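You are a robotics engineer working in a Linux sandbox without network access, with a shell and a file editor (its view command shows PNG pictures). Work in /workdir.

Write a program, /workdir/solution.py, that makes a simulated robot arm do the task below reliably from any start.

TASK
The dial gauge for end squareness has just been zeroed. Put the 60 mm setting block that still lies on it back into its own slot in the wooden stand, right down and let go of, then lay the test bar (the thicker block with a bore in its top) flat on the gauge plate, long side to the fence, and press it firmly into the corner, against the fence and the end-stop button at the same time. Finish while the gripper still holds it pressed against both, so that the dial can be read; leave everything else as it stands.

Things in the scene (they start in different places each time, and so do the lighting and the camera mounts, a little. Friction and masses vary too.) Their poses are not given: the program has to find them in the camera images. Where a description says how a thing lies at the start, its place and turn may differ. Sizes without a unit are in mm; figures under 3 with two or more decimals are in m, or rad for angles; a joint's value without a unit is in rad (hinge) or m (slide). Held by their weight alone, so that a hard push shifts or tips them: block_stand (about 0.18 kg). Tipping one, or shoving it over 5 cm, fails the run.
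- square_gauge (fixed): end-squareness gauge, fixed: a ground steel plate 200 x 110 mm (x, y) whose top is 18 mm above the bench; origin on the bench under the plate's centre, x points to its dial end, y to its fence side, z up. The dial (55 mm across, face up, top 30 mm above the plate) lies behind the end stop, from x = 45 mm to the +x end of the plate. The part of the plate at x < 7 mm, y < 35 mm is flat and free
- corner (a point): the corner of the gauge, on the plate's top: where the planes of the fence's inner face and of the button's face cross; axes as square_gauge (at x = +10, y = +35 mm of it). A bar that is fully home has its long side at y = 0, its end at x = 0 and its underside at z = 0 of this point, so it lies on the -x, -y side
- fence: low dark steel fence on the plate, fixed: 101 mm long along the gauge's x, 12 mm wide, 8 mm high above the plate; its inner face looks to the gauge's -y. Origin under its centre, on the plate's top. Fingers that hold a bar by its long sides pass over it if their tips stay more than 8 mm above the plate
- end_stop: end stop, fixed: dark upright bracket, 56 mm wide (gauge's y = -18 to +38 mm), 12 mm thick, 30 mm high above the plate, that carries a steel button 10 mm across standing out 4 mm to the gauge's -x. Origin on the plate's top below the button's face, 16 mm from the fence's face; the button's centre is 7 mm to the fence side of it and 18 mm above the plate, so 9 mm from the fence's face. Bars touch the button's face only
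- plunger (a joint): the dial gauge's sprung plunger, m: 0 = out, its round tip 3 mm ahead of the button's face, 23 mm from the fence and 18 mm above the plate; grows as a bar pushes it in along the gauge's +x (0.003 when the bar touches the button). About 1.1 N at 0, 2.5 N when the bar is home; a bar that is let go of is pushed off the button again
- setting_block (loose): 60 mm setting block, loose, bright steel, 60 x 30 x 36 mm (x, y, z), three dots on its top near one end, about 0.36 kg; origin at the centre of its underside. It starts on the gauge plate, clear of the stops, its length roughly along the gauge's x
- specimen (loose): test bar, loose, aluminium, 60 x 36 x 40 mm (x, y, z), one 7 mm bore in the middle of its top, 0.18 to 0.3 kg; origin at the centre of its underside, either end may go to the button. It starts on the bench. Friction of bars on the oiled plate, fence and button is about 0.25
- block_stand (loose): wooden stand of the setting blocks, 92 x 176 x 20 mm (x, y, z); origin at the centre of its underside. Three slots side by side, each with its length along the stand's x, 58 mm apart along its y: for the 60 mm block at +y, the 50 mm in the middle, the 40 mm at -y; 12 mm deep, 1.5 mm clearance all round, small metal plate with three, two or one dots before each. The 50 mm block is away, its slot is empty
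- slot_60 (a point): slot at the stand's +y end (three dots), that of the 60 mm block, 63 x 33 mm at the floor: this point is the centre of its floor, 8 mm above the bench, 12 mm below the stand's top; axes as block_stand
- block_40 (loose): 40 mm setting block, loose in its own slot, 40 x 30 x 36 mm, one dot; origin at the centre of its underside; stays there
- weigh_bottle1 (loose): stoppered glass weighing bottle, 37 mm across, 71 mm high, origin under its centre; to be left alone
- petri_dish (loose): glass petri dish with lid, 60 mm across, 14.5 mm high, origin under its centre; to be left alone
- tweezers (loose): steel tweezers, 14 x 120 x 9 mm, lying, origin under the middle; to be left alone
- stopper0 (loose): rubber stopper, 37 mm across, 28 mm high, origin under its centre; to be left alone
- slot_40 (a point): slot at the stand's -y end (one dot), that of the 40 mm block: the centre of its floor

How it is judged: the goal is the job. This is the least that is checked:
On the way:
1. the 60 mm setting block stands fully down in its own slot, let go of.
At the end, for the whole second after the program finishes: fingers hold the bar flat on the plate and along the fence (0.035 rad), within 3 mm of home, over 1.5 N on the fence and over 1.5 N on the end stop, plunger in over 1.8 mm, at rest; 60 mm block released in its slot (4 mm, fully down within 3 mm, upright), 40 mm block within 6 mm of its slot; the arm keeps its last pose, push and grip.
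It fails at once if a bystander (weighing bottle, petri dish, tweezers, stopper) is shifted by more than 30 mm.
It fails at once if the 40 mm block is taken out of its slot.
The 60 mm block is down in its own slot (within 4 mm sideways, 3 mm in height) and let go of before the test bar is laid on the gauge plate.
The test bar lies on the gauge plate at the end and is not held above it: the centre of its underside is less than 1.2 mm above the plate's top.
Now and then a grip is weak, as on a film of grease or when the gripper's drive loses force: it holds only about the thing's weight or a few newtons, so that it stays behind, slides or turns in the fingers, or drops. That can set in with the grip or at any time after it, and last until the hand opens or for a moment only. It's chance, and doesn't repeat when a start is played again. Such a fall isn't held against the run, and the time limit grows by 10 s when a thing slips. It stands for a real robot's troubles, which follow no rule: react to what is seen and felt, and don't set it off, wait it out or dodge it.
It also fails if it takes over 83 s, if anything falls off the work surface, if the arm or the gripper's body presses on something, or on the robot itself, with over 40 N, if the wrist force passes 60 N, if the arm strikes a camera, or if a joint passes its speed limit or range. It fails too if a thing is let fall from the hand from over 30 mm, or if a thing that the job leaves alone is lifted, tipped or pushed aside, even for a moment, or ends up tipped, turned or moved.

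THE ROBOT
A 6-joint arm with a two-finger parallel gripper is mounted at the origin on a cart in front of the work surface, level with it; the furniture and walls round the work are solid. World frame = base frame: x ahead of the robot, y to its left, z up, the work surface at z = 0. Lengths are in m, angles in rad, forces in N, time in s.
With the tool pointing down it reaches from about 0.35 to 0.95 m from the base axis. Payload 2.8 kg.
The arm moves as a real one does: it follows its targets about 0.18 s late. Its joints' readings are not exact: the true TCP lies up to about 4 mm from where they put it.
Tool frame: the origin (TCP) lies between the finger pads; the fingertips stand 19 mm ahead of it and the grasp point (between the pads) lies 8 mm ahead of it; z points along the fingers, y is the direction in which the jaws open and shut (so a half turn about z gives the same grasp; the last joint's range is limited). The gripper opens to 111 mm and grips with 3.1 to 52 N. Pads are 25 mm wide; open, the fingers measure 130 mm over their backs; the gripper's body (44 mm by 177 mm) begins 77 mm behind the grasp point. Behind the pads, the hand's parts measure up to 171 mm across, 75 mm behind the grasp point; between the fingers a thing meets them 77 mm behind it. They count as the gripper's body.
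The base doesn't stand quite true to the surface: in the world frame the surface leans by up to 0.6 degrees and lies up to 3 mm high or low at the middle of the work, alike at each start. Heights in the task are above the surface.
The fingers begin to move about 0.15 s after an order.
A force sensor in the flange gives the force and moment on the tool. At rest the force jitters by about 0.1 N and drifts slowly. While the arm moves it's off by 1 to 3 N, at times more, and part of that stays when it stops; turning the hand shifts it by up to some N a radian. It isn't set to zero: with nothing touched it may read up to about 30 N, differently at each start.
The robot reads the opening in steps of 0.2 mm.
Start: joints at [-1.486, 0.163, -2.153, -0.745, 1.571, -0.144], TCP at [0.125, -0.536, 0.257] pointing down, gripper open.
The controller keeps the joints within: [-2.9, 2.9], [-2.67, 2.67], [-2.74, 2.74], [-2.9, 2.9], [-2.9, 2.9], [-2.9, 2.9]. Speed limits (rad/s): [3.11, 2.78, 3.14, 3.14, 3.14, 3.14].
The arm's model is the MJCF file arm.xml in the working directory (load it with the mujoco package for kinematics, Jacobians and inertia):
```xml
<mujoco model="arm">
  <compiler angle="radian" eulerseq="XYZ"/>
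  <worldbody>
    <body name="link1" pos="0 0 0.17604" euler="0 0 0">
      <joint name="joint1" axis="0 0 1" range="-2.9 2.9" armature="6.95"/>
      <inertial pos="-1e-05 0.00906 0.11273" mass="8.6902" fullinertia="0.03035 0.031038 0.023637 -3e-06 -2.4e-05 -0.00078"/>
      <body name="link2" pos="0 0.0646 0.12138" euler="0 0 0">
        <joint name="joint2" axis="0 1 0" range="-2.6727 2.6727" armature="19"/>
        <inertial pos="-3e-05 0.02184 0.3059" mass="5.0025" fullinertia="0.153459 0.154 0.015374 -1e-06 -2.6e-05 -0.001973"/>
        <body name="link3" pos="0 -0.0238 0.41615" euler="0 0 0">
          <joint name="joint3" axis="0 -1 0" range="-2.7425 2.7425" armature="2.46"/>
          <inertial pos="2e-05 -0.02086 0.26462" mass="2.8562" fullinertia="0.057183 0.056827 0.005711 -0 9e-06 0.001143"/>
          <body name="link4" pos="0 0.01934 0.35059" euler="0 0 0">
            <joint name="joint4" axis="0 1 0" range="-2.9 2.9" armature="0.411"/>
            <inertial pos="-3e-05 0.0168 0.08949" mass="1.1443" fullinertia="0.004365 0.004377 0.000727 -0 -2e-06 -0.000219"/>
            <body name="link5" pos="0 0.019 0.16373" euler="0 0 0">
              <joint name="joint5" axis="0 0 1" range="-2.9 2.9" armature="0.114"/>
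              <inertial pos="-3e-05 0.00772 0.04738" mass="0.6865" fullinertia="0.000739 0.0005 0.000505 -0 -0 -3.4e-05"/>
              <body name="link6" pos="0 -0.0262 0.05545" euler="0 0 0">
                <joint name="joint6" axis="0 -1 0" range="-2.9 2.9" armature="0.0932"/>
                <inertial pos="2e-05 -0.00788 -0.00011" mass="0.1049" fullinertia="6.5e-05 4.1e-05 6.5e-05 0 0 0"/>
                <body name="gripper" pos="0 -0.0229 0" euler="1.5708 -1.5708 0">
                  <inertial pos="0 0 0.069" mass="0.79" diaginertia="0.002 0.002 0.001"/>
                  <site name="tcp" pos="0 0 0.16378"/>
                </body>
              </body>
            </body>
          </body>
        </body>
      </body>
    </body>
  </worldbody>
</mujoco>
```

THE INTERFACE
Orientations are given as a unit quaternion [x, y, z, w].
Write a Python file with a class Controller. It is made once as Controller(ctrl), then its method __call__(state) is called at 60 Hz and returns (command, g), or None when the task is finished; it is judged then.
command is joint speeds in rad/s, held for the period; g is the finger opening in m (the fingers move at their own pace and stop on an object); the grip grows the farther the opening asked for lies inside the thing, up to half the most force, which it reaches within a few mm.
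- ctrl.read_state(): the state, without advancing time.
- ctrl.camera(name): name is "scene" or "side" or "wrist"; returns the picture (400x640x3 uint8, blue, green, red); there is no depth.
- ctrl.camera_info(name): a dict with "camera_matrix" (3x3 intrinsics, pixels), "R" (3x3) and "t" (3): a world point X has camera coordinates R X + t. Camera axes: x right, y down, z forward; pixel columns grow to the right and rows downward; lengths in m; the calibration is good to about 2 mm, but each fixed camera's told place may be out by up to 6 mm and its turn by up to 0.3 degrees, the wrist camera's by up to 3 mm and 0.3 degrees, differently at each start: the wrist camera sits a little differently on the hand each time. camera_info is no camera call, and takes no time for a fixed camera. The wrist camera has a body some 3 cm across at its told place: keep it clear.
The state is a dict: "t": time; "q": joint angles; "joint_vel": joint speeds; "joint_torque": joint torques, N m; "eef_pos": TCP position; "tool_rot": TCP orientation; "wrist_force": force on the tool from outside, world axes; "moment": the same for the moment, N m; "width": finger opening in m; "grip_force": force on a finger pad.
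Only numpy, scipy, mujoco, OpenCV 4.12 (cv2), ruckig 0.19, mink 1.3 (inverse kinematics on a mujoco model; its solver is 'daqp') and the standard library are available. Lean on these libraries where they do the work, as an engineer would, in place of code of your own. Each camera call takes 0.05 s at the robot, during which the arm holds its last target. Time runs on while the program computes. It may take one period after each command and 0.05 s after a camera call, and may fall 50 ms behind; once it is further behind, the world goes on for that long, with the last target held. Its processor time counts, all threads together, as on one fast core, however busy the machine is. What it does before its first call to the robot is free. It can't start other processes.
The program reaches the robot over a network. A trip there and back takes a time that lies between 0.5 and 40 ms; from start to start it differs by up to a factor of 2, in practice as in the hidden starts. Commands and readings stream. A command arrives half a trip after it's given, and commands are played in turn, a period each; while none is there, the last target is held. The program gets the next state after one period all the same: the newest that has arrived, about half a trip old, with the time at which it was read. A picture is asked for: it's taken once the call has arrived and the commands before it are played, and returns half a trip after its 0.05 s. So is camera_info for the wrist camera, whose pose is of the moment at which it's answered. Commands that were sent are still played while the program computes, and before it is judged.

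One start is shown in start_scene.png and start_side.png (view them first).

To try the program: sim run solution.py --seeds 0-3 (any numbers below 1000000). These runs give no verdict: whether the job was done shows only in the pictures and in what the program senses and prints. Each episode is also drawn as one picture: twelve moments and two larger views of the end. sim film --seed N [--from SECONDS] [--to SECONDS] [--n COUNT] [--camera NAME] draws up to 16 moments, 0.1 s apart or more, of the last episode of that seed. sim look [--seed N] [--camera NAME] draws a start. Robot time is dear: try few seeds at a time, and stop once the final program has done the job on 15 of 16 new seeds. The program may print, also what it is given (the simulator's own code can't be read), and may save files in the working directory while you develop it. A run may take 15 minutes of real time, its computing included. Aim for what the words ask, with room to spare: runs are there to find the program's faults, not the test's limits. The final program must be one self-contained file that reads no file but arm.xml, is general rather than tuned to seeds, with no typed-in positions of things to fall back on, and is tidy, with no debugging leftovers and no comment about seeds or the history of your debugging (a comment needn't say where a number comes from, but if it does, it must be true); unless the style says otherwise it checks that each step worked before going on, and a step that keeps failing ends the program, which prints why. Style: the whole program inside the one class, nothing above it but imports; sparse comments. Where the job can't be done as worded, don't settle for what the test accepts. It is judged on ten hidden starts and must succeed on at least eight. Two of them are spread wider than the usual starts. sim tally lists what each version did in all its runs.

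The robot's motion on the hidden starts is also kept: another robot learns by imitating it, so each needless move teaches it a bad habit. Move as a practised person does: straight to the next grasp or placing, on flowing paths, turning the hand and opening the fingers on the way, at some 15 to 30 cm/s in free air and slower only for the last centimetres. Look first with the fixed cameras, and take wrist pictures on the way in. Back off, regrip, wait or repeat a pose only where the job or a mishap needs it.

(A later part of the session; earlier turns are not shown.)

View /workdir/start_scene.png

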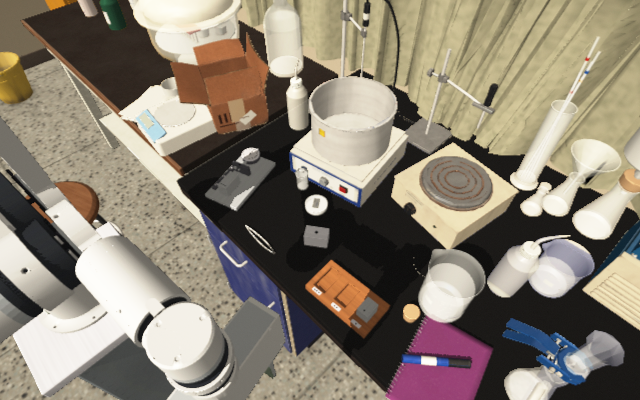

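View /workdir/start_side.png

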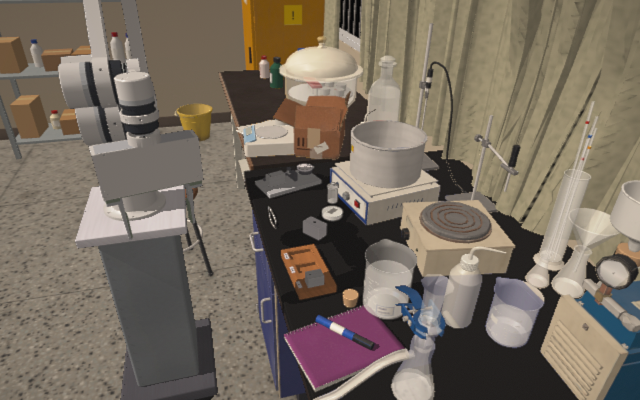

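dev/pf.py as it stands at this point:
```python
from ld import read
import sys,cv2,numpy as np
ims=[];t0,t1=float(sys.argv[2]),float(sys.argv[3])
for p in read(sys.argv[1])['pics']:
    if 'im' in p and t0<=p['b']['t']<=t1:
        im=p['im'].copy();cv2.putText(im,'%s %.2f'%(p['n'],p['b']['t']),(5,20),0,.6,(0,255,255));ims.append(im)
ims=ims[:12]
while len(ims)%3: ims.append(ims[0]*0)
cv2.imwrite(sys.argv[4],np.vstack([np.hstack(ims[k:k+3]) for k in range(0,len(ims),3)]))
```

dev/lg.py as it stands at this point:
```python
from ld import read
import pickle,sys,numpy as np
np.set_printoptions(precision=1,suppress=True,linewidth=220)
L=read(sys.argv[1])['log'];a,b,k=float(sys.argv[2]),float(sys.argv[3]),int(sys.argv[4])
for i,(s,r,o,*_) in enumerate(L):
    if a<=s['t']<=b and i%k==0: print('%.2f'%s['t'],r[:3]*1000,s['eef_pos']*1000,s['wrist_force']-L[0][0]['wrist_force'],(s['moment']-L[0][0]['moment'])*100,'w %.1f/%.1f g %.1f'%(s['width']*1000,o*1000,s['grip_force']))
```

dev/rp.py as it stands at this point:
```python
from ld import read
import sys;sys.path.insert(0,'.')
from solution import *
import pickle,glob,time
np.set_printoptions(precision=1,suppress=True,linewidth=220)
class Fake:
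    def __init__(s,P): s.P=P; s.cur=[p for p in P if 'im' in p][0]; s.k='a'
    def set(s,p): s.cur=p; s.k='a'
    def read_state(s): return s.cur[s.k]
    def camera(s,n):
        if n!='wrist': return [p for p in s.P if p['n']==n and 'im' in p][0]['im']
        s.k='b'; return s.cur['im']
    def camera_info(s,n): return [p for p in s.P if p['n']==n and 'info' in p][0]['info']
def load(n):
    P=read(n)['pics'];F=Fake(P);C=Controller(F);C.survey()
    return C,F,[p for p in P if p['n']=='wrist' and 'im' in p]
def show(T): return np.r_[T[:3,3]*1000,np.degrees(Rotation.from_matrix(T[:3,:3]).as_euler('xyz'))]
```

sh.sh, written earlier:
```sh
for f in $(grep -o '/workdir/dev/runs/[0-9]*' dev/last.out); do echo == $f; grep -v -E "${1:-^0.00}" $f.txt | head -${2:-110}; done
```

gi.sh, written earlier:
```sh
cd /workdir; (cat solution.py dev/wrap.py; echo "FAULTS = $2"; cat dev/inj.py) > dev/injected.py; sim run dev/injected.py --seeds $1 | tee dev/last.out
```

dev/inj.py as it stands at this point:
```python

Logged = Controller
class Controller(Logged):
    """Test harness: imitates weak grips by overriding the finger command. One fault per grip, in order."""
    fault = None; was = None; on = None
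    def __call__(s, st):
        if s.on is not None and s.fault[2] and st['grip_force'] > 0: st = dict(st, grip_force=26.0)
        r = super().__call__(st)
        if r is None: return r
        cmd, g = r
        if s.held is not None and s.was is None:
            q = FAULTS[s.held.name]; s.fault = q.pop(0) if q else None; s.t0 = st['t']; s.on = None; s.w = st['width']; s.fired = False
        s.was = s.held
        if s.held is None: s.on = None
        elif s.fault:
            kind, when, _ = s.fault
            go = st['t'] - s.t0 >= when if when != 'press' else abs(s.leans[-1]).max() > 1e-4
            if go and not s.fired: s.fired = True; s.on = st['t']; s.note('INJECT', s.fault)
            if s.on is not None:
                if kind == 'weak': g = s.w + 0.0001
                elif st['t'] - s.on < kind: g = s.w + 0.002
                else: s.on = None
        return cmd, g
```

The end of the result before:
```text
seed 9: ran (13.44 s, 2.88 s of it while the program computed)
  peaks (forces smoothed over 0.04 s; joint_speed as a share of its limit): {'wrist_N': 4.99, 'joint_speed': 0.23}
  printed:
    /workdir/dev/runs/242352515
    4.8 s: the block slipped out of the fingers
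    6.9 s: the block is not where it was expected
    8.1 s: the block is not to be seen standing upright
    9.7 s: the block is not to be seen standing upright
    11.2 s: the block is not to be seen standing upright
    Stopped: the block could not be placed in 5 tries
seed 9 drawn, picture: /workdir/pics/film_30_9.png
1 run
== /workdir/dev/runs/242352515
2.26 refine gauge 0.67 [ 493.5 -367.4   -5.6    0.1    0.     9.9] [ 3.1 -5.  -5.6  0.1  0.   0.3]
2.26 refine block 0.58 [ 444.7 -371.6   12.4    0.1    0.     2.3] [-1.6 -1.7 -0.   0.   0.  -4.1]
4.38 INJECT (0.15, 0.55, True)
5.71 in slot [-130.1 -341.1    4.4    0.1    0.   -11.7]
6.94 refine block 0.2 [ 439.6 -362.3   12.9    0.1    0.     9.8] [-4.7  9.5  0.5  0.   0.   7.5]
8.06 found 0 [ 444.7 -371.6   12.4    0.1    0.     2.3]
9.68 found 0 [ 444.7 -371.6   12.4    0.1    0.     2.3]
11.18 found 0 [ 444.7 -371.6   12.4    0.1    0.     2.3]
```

```bash
cd /workdir && python dev/pf.py 242352515 6 9 dev/a.png; python dev/lg.py 242352515 4.2 5.2 4
```

View /workdir/dev/a.png

```text
4.24 [ 445.  -369.3  103.9] [ 445.1 -372.1   62.7] [-0.7  1.8 -4.6] [  2.2 -11.9   2.3] w 30.0/18.0 g 25.9
4.31 [ 445.5 -364.2  114.3] [ 445.9 -373.    75.2] [-0.6  2.3 -3.9] [ -0.2 -14.1   2.2] w 30.0/18.0 g 25.9
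4.38 [ 446.3 -356.1  121.1] [ 446.7 -373.8   89.3] [-1.2  3.1 -4.1] [  0.5 -14.6   1.8] w 30.0/18.0 g 26.0
4.44 [ 447.4 -344.8  124.4] [ 447.  -374.2  103.4] [ 0.4  1.6 -4.5] [ -7.3 -15.2   2.5] w 30.0/18.0 g 26.0
4.51 [ 448.9 -330.4  125. ] [ 446.8 -371.4  114.9] [-1.2  1.4 -3.1] [-10.7  -9.4   3.4] w 30.0/18.0 g 26.0
4.58 [ 450.7 -313.2  125. ] [ 447.5 -364.5  123. ] [-1.2  2.7  0.6] [ -4.1 -12.2   2.5] w 30.9/18.0 g 0.0
4.64 [ 452.5 -294.8  125. ] [ 448.7 -353.4  127.2] [-0.3  1.1  0.6] [ -7.5 -14.5   3.9] w 31.8/18.0 g 0.0
4.71 [ 454.4 -276.2  125. ] [ 449.1 -336.7  126.4] [0.5 1.4 0.6] [ -2.5 -12.4   3.1] w 31.5/18.0 g 0.0
4.78 [ 456.3 -257.6  125. ] [ 449.9 -318.3  124.5] [-1.2  1.2 -1.1] [  0.3 -12.8   3.6] w 26.1/18.0 g 0.0
4.84 [ 458.2 -239.3  125. ] [ 451.9 -300.4  124.2] [-1.3  1.4 -0.5] [  0.3 -15.7   3.2] w 20.4/18.0 g 0.0
4.91 [ 459.8 -222.8  125. ] [ 454.  -282.2  124.2] [0.1 3.3 0.4] [  0.9 -13.6   2.8] w 18.6/18.0 g 0.0
4.97 [ 461.2 -209.3  125. ] [ 456.1 -263.9  124.2] [-1.7  1.  -1. ] [  1.3 -14.9   3.2] w 18.2/18.0 g 0.0
5.04 [ 462.3 -198.9  125. ] [ 458.  -246.2  124.3] [-0.9  1.2 -1.4] [  2.9 -15.4   3.3] w 18.0/18.0 g 0.0
5.11 [ 463.  -191.6  125. ] [ 459.8 -230.1  124.5] [-1.   2.6  0.1] [  4.3 -15.    2. ] w 18.0/18.0 g 0.0
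5.17 [ 463.4 -187.4  125. ] [ 461.3 -216.5  124.5] [-1.7  2.7 -0.5] [  5.1 -15.3   3. ] w 18.0/18.0 g 0.0
```

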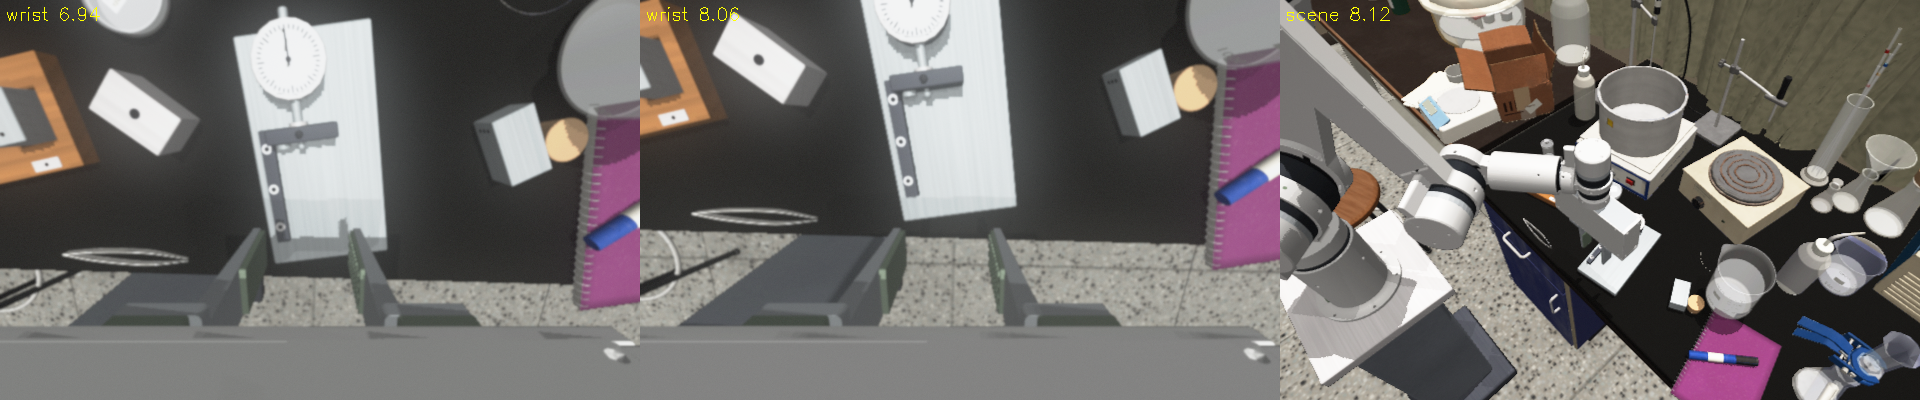

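```bash
cd /workdir && python - <<'EOF'
s=open('dev/inj.py').read()
s=s.replace("go = st['t'] - s.t0 >= when if when != 'press' else abs(s.leans[-1]).max() > 1e-4",
"go = abs(s.leans[-1]).max() > 1e-4 if when == 'press' else (st['t'] - s.t0 > 1.5 and st['eef_pos'][2] < -when) if when < 0 else st['t'] - s.t0 >= when")
open('dev/inj.py','w').write(s)
EOF
bash dev/gi.sh 11 "{'block': [(0.5, 0, True), (0.12, -0.068, True)], 'bar': [(0.15, -0.09, True)]}"; bash dev/sh.sh '^0.00|press|down|in hand|cand' 60
```

```text
seed 11: ran (55.31 s, 5.04 s of it while the program computed)
  peaks (forces smoothed over 0.04 s; joint_speed as a share of its limit): {'wrist_N': 37.7, 'joint_speed': 0.59}
  printed:
    /workdir/dev/runs/242861731
    5.3 s: the grip on the block is weak
    5.9 s: the block slipped out of the fingers
    14.0 s: the block slipped out of the fingers
    27.8 s: a finger met something on the way down to the bar
    33.7 s: a finger met something on the way down to the bar
    40.1 s: a finger met something on the way down to the bar
    46.8 s: a finger met something on the way down to the bar
    53.7 s: a finger met something on the way down to the bar
    Stopped: the bar could not be placed in 5 tries
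seed 11 drawn, picture: /workdir/pics/film_31_11.png
1 run
== /workdir/dev/runs/242861731
3.57 refine gauge 0.67 [535.2  64.1  -4.5   0.1   0.2 -15.9] [ 5.1  6.2 -4.5  0.1  0.2  1.7]
3.57 refine block 0.56 [492.1  80.2  13.7   0.1   0.2 -13.2] [ 0.1 -2.3 -0.  -0.   0.   2.7]
5.10 INJECT (0.5, 0, True)
5.73 refine block 0.34 [488.5  81.9  36.7   0.2  13.3 -13.1] [ -8.4  -0.2 -11.8   0.   13.7   0.1]
6.47 in slot [-81.4 491.6   5.7   0.1   0.2  -0.9]
7.06 refine block 0.58 [491.4  80.3  15.2   0.    0.3 -12.9] [-0.7 -0.1  1.6 -0.   0.1  0.4]
12.97 refine stand 0.7 [ 452.6 -478.1   -5.5    0.1    0.2  -12.4] [-0.3 -4.2 -5.5  0.1  0.2 -0.1]
12.97 refine block 0.67 [ 465.  -405.6   87.9   -0.3   -0.   -12.8] [ 0.4 -0.2 -0.7 -0.   0.1 -0.3]
13.57 refine stand 0.8 [ 452.2 -477.1   -6.     0.1    0.5  -12.5] [-0.6  0.9 -0.5 -0.   0.4 -0. ]
13.57 refine block 0.6 [ 464.2 -420.2   36.1    0.1    0.7  -12.6] [-0.1 -0.  -0.2 -0.   0.1 -0.1]
13.64 INJECT (0.12, -0.068, True)
15.81 found 4 [ 468.  -424.8    1.6   -0.    -0.   -13.8]
15.81 in slot [ 4.  -3.5 -0.5 -0.1 -0.6 -1.3]
17.68 refine block 0.66 [ 469.2 -425.2    1.3    0.    -0.   -13.9] [ 1.2 -0.1 -0.3  0.  -0.  -0.1]
21.37 refine stand 0.72 [ 453.1 -479.9   -3.5    0.1    0.6  -13.9] [ 1.5 -2.5  2.5  0.   0.  -1.4]
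21.37 refine block 0.59 [ 466.3 -424.4   63.2   -0.4   -0.5  -13.5] [-2.2 -0.5 -0.8 -0.   0.  -0.2]
22.07 refine stand 0.8 [ 453.2 -480.    -5.7    0.2    0.8  -14. ] [ 0.2 -0.1 -2.2  0.   0.2 -0.1]
22.07 refine block 0.61 [ 464.3 -422.4   37.3    0.3    1.7  -14. ] [-0.3 -0.1  0.1 -0.   1.3 -0.1]
24.48 refine stand 0.83 [ 453.5 -480.4   -5.1    0.2    0.8  -14.2] [ 0.3 -0.3  0.6  0.  -0.  -0.2]
24.48 refine block 0.56 [ 468.3 -424.8    1.6   -0.     1.3  -13.7] [ 0.8 -0.5  1.   0.   0.   0.3]
24.48 in slot [ 0.6 -0.5 -1.5 -0.2  0.5  0.5]
26.07 refine bar 0.76 [ 570.8 -253.    -5.5    0.1   -0.1   96.8] [ 2.  -1.9 -5.5  0.1 -0.1  0.1]
28.68 found 7 [ 570.5 -253.3   -5.7   -0.     0.1  -82.5]
30.21 refine bar 0.77 [ 570.4 -254.6   -6.6   -0.     0.2  -82.7] [ 1.3 -0.2 -0.9  0.   0.1 -0.2]
34.89 found 7 [ 570.5 -254.2   -5.4   -0.    -0.   -82.6]
36.54 refine bar 0.77 [ 570.3 -254.6   -7.1    0.     0.1  -82.7] [ 0.4 -0.3 -1.7  0.   0.1 -0.1]
41.39 found 7 [ 570.6 -254.1   -5.8   -0.     0.    97.3]
43.05 refine bar 0.77 [ 570.3 -254.6   -7.1    0.    -0.1   97.3] [-0.5  0.4 -1.4  0.  -0.1 -0. ]
48.42 found 7 [ 570.8 -254.2   -5.7   -0.    -0.    97.4]
50.21 refine bar 0.73 [ 570.3 -254.7   -6.9    0.    -0.1   97.4] [-0.4  0.6 -1.2  0.  -0.1 -0. ]
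```

```bash
cd /workdir && python dev/pf.py 242861731 25 31 dev/a.png; python dev/lg.py 242861731 26 27.8 4; sim film --seed 11 --from 26.5 --to 27.3 --n 4 --camera side;  sim film --seed 11 --from 26.5 --to 27.3 --n 4 --camera scene
```

View /workdir/dev/a.png

```text
26.11 [ 569.2 -255.1  104.5] [ 566.1 -258.9  123.1] [-0.2  0.7  1.1] [ 2.5 -4.4 -0.3] w 56.1/56.0 g 0.0
26.18 [ 569.9 -254.3   96.9] [ 567.4 -256.6  117.9] [0.1 0.  0.8] [ 2.9 -0.8 -0.8] w 56.1/56.0 g 0.0
26.24 [ 570.6 -253.2   88.9] [ 568.3 -255.9  113.1] [-0.3 -1.1  0.8] [ 1.1  0.6 -1.6] w 56.1/56.0 g 0.0
26.31 [ 570.8 -253.    80.9] [ 569.4 -255.9  107.6] [-0.7 -0.9  1.4] [-1.6 -1.  -0.7] w 56.1/56.0 g 0.0
26.38 [ 570.8 -253.    72.9] [ 570.2 -255.3  100.2] [-0.3 -1.4  0.8] [-0.7 -0.7 -0.6] w 56.1/56.0 g 0.0
26.44 [ 570.8 -253.    64.9] [ 570.6 -254.5   91.3] [-0.1 -0.2  0.6] [0.9 0.2 0.2] w 56.1/56.0 g 0.0
26.51 [ 570.8 -253.    57. ] [ 570.6 -253.8   82.2] [ 0.5 -0.6  1.2] [ 0.5  0.1 -0. ] w 56.1/56.0 g 0.0
26.57 [ 570.8 -253.    50.2] [ 570.6 -253.4   73.4] [-0.4 -0.4  0.3] [ 0.4 -0.  -0.5] w 56.1/56.0 g 0.0
26.64 [ 570.8 -253.    46.2] [ 570.7 -253.3   65.2] [-0.7 -0.3  1.8] [ 0.4 -0.9 -0.1] w 56.1/56.0 g 0.0
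26.71 [ 570.8 -253.    43.3] [ 570.7 -253.2   57.6] [ 0.  -0.2  0.2] [-1.  -0.4  0.3] w 56.1/56.0 g 0.0
26.77 [ 570.8 -253.    40. ] [ 570.5 -253.1   51. ] [0.4 0.2 0.2] [-1.2 -0.1 -0.7] w 56.1/56.0 g 0.0
26.84 [ 570.8 -253.    37.4] [ 570.5 -253.    46.3] [-0.4 -0.1 -0.1] [-0.4  0.4 -0.4] w 56.1/56.0 g 0.0
26.91 [ 570.8 -253.    35.4] [ 570.8 -253.2   43.4] [-0.1 -0.1 -0.1] [-0.   0.2 -0.7] w 56.1/56.0 g 0.0
26.98 [ 570.8 -253.    32.7] [ 571.2 -253.4   41.1] [ 0.  -0.1  0.2] [-0.6  0.   0.1] w 56.1/56.0 g 0.0
27.04 [ 570.8 -253.    30.1] [ 571.5 -253.5   39. ] [-0.5 -0.3  0.6] [-0.7  0.4 -1. ] w 56.1/56.0 g 0.0
27.11 [ 570.8 -253.    28.6] [ 571.6 -253.6   36.9] [-0.3 -0.3  0.9] [-1.1 -0.3 -0.1] w 56.1/56.0 g 0.0
27.18 [ 570.8 -253.    28.5] [ 571.7 -253.6   34.4] [ 0.9 -0.4  0.5] [-0.2 -0.6  0.8] w 56.1/56.0 g 0.0
27.24 [ 570.8 -253.    28.5] [ 572.4 -254.    32.8] [-3.   0.8 13.4] [ 17.4 -74.2  14.6] w 56.1/56.0 g 0.0
27.31 [ 570.8 -253.    28.9] [ 573.4 -254.6   32.4] [-5.1  0.4 18.4] [ 13.1 -96.2   9.2] w 56.1/56.0 g 0.0
27.38 [ 570.8 -253.    31.6] [ 573.9 -254.9   32.4] [-3.1  0.4 16.6] [   5.2 -107.     5.4] w 56.1/56.0 g 0.0
27.44 [ 570.8 -253.    37.8] [ 574.  -254.9   32.4] [-0.7 -0.4 14.4] [  -6.4 -114.9   -5. ] w 56.1/56.0 g 0.0
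27.51 [ 570.8 -253.    46.9] [ 574.  -254.9   32.4] [ 0.2 -1.1 15. ] [  -9.9 -124.2   -8.2] w 56.1/56.0 g 0.0
27.57 [ 570.8 -253.    56.9] [ 573.6 -254.7   32.8] [-0.2 -0.9  1.4] [ -3.  -22.3  -2.3] w 56.1/56.0 g 0.0
27.64 [ 570.8 -253.    66.9] [ 572.8 -254.2   35.4] [-0.8 -1.6 -0.8] [ 1.3  2.4 -1. ] w 56.1/56.0 g 0.0
27.71 [ 570.8 -253.    76.9] [ 573.  -254.4   43.4] [-0.2 -0.2  0.1] [-0.2  0.7  0. ] w 56.1/56.0 g 0.0
27.77 [ 570.8 -253.    86.9] [ 573.9 -255.    54.8] [-0.7  0.4  1.1] [-0.3  0.4 -0.5] w 56.1/56.0 g 0.0
picture: /workdir/pics/part_2_11.png
picture: /workdir/pics/part_3_11.png
```

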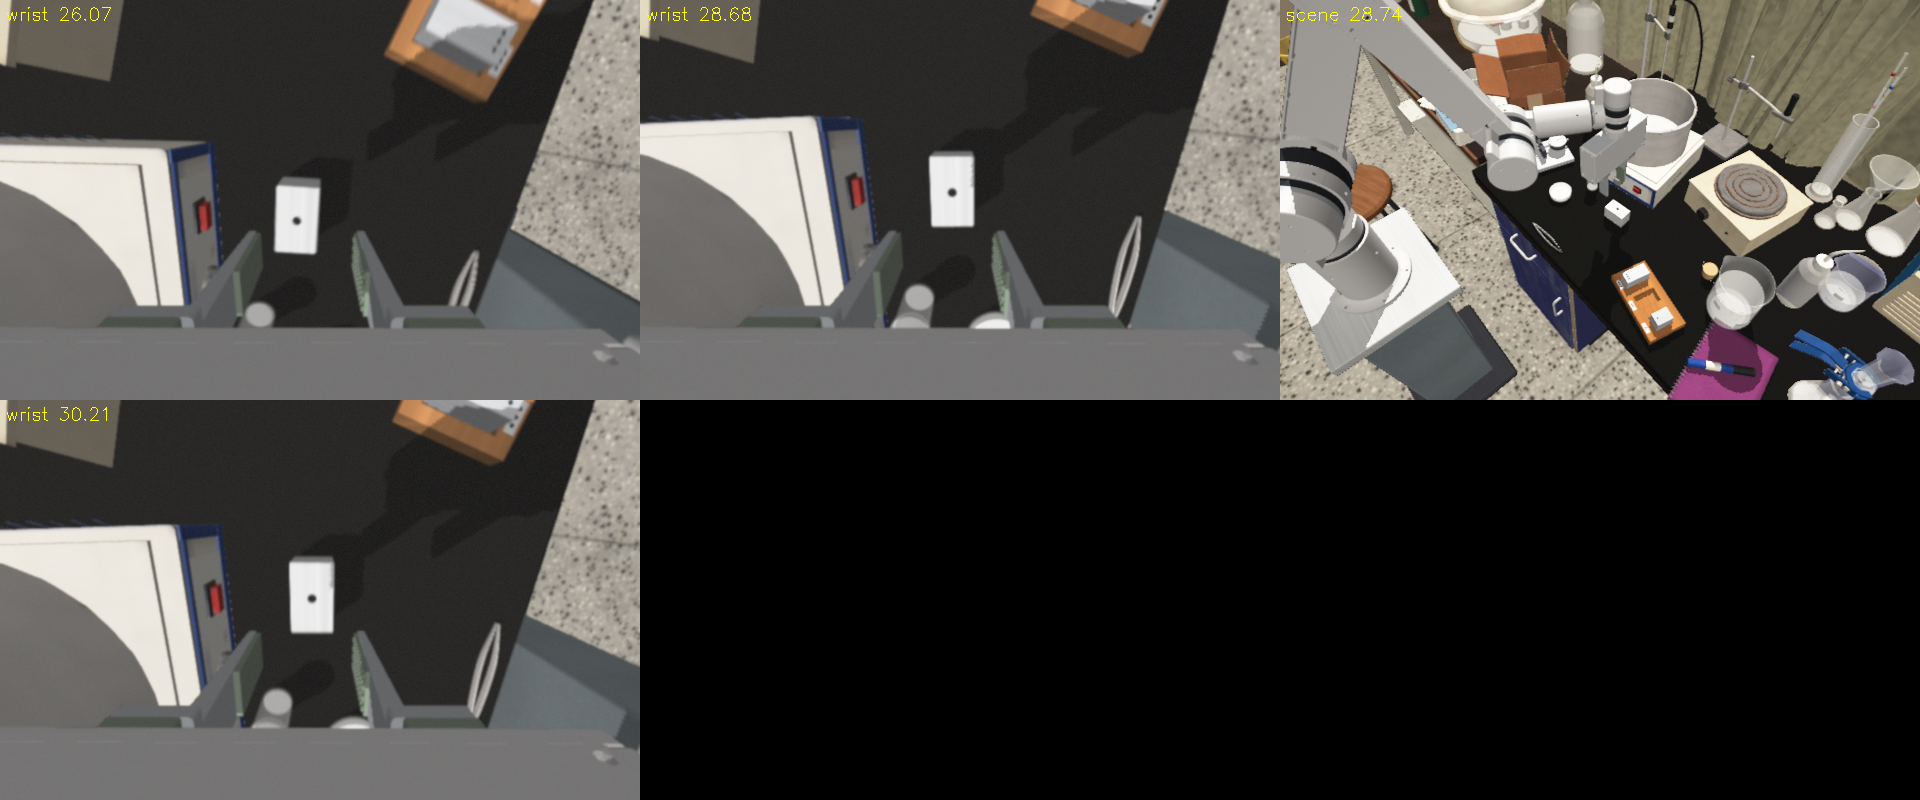

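```bash
cd /workdir && cat dev/t2.py; cat > dev/t12.py <<'EOF'
from rp import *
R=read('242861731');L=R['log'];f0=L[0][0]['wrist_force']
F=np.array([np.r_[s['t'],s['wrist_force']-f0,s['eef_pos']*1000] for s,*_ in L]);m=np.linalg.norm(F[:,1:4],axis=1)
last=-9
for i in np.flatnonzero(m>14):
    if F[i,0]-last>1.5: j=i+m[i:i+40].argmax();print(F[j],m[j]);last=F[i,0]
C,Fk,W=load('242861731')
w=[p for p in W if abs(p['b']['t']-28.68)<.05][0];Fk.set(w);v=C.wrist_view()
sc=C.fixed_view('scene');sd=C.fixed_view('side')
def top(view,z,im):
    G=np.array([[0,-.001,1.0],[-.001,0,.3],[0,0,1]]);H=np.c_[view.P[:,:2],view.P[:,3]+z*view.P[:,2]]@G
    o=cv2.warpPerspective(view.image,H,(1000,700),flags=cv2.INTER_LINEAR|cv2.WARP_INVERSE_MAP).astype(np.uint8)
    for x in np.arange(.4,1,.1): cv2.line(o,(0,int((1-x)*1000)),(1000,int((1-x)*1000)),(0,255,255),1);cv2.putText(o,'%.1f'%x,(0,int((1-x)*1000)),0,.5,(0,255,255))
    for y in np.arange(-.6,.3,.1): cv2.line(o,(int((.3-y)*1000),0),(int((.3-y)*1000),700),(0,255,255),1);cv2.putText(o,'%.1f'%y,(int((.3-y)*1000),690),0,.5,(0,255,255))
    return o
cv2.imwrite('dev/a.png',np.vstack([np.hstack([top(sc,.1,0),top(sd,.1,0)]),np.hstack([top(v,.1,0),top(sc,-.005,0)])]))
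EOF
python dev/t12.py
```

View /workdir/dev/a.png

```text
import sys;sys.path.insert(0,'.')
from solution import *
import pickle,glob,time
np.set_printoptions(precision=1,suppress=True,linewidth=220)
class Fake:
    def __init__(s,d): s.d=d
    def read_state(s): return s.d['st']
    def camera(s,n): return s.d[n][0]
    def camera_info(s,n): return s.d[n][1]
ds=[pickle.load(open(f,'rb')) for f in sorted(glob.glob('dev/cap/*'))]
for f in sorted(glob.glob('dev/sv/*')):
    P=pickle.load(open(f,'rb'))['pics'];d={p['n']:(p['im'],p['info']) for p in P[:3]};d['st']=P[0]['a'];ds.append(d)
for f in ['start_scene.png']+sorted(glob.glob('dev/look/scene*')):
    d=dict(ds[0]);d['scene']=(cv2.imread(f),ds[0]['scene'][1]);d['look']=f;ds.append(d)
ims=[]
for d in ds:
    C=Controller(Fake(d));N=[];C.note=lambda *a:N.append(a);t0=time.time()
    C.survey()
    print(d.get('look',''),[n[1] for n in N[:3]],[x[[0,1,5]] for x in N[3][1:]],round(time.time()-t0,2))
    im=cv2.resize(d['scene'][0],None,fx=2,fy=2,interpolation=cv2.INTER_CUBIC);v=C.fixed_view('scene')
    for t,col in ((C.gauge,(0,255,0)),(C.stand,(255,0,0)),(C.bar,(0,0,255)),(C.block,(0,0,255))):
        if t is C.block and 'look' in d: continue
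        for u in C.outline(t,t.T,v).uv: cv2.circle(im,tuple((u*2+.5).round().astype(int)),0,col,-1)
    ims.append(im[250:700,350:850])
cv2.imwrite('dev/a.png',np.vstack([np.hstack(ims[4*r:4*r+4]) for r in range(3)]))
[  14.3   -2.5   12.3   37.7  467.5 -423.3   60.2] 39.757101589866394
[  27.3   -5.1    0.4   18.4  573.4 -254.6   32.4] 19.103293837548474
[  33.2   -6.8    1.9   21.7  573.9 -256.4   32.1] 22.80828758988107
[  39.7  -28.4   -2.3   23.2  570.5 -256.3   29.8] 36.7629563153998
[  46.4  -28.    -3.4   22.9  570.5 -256.5   29.6] 36.31181867012307
[  53.3  -26.7   -3.6   21.2  570.3 -256.7   29.5] 34.33484404028367
```

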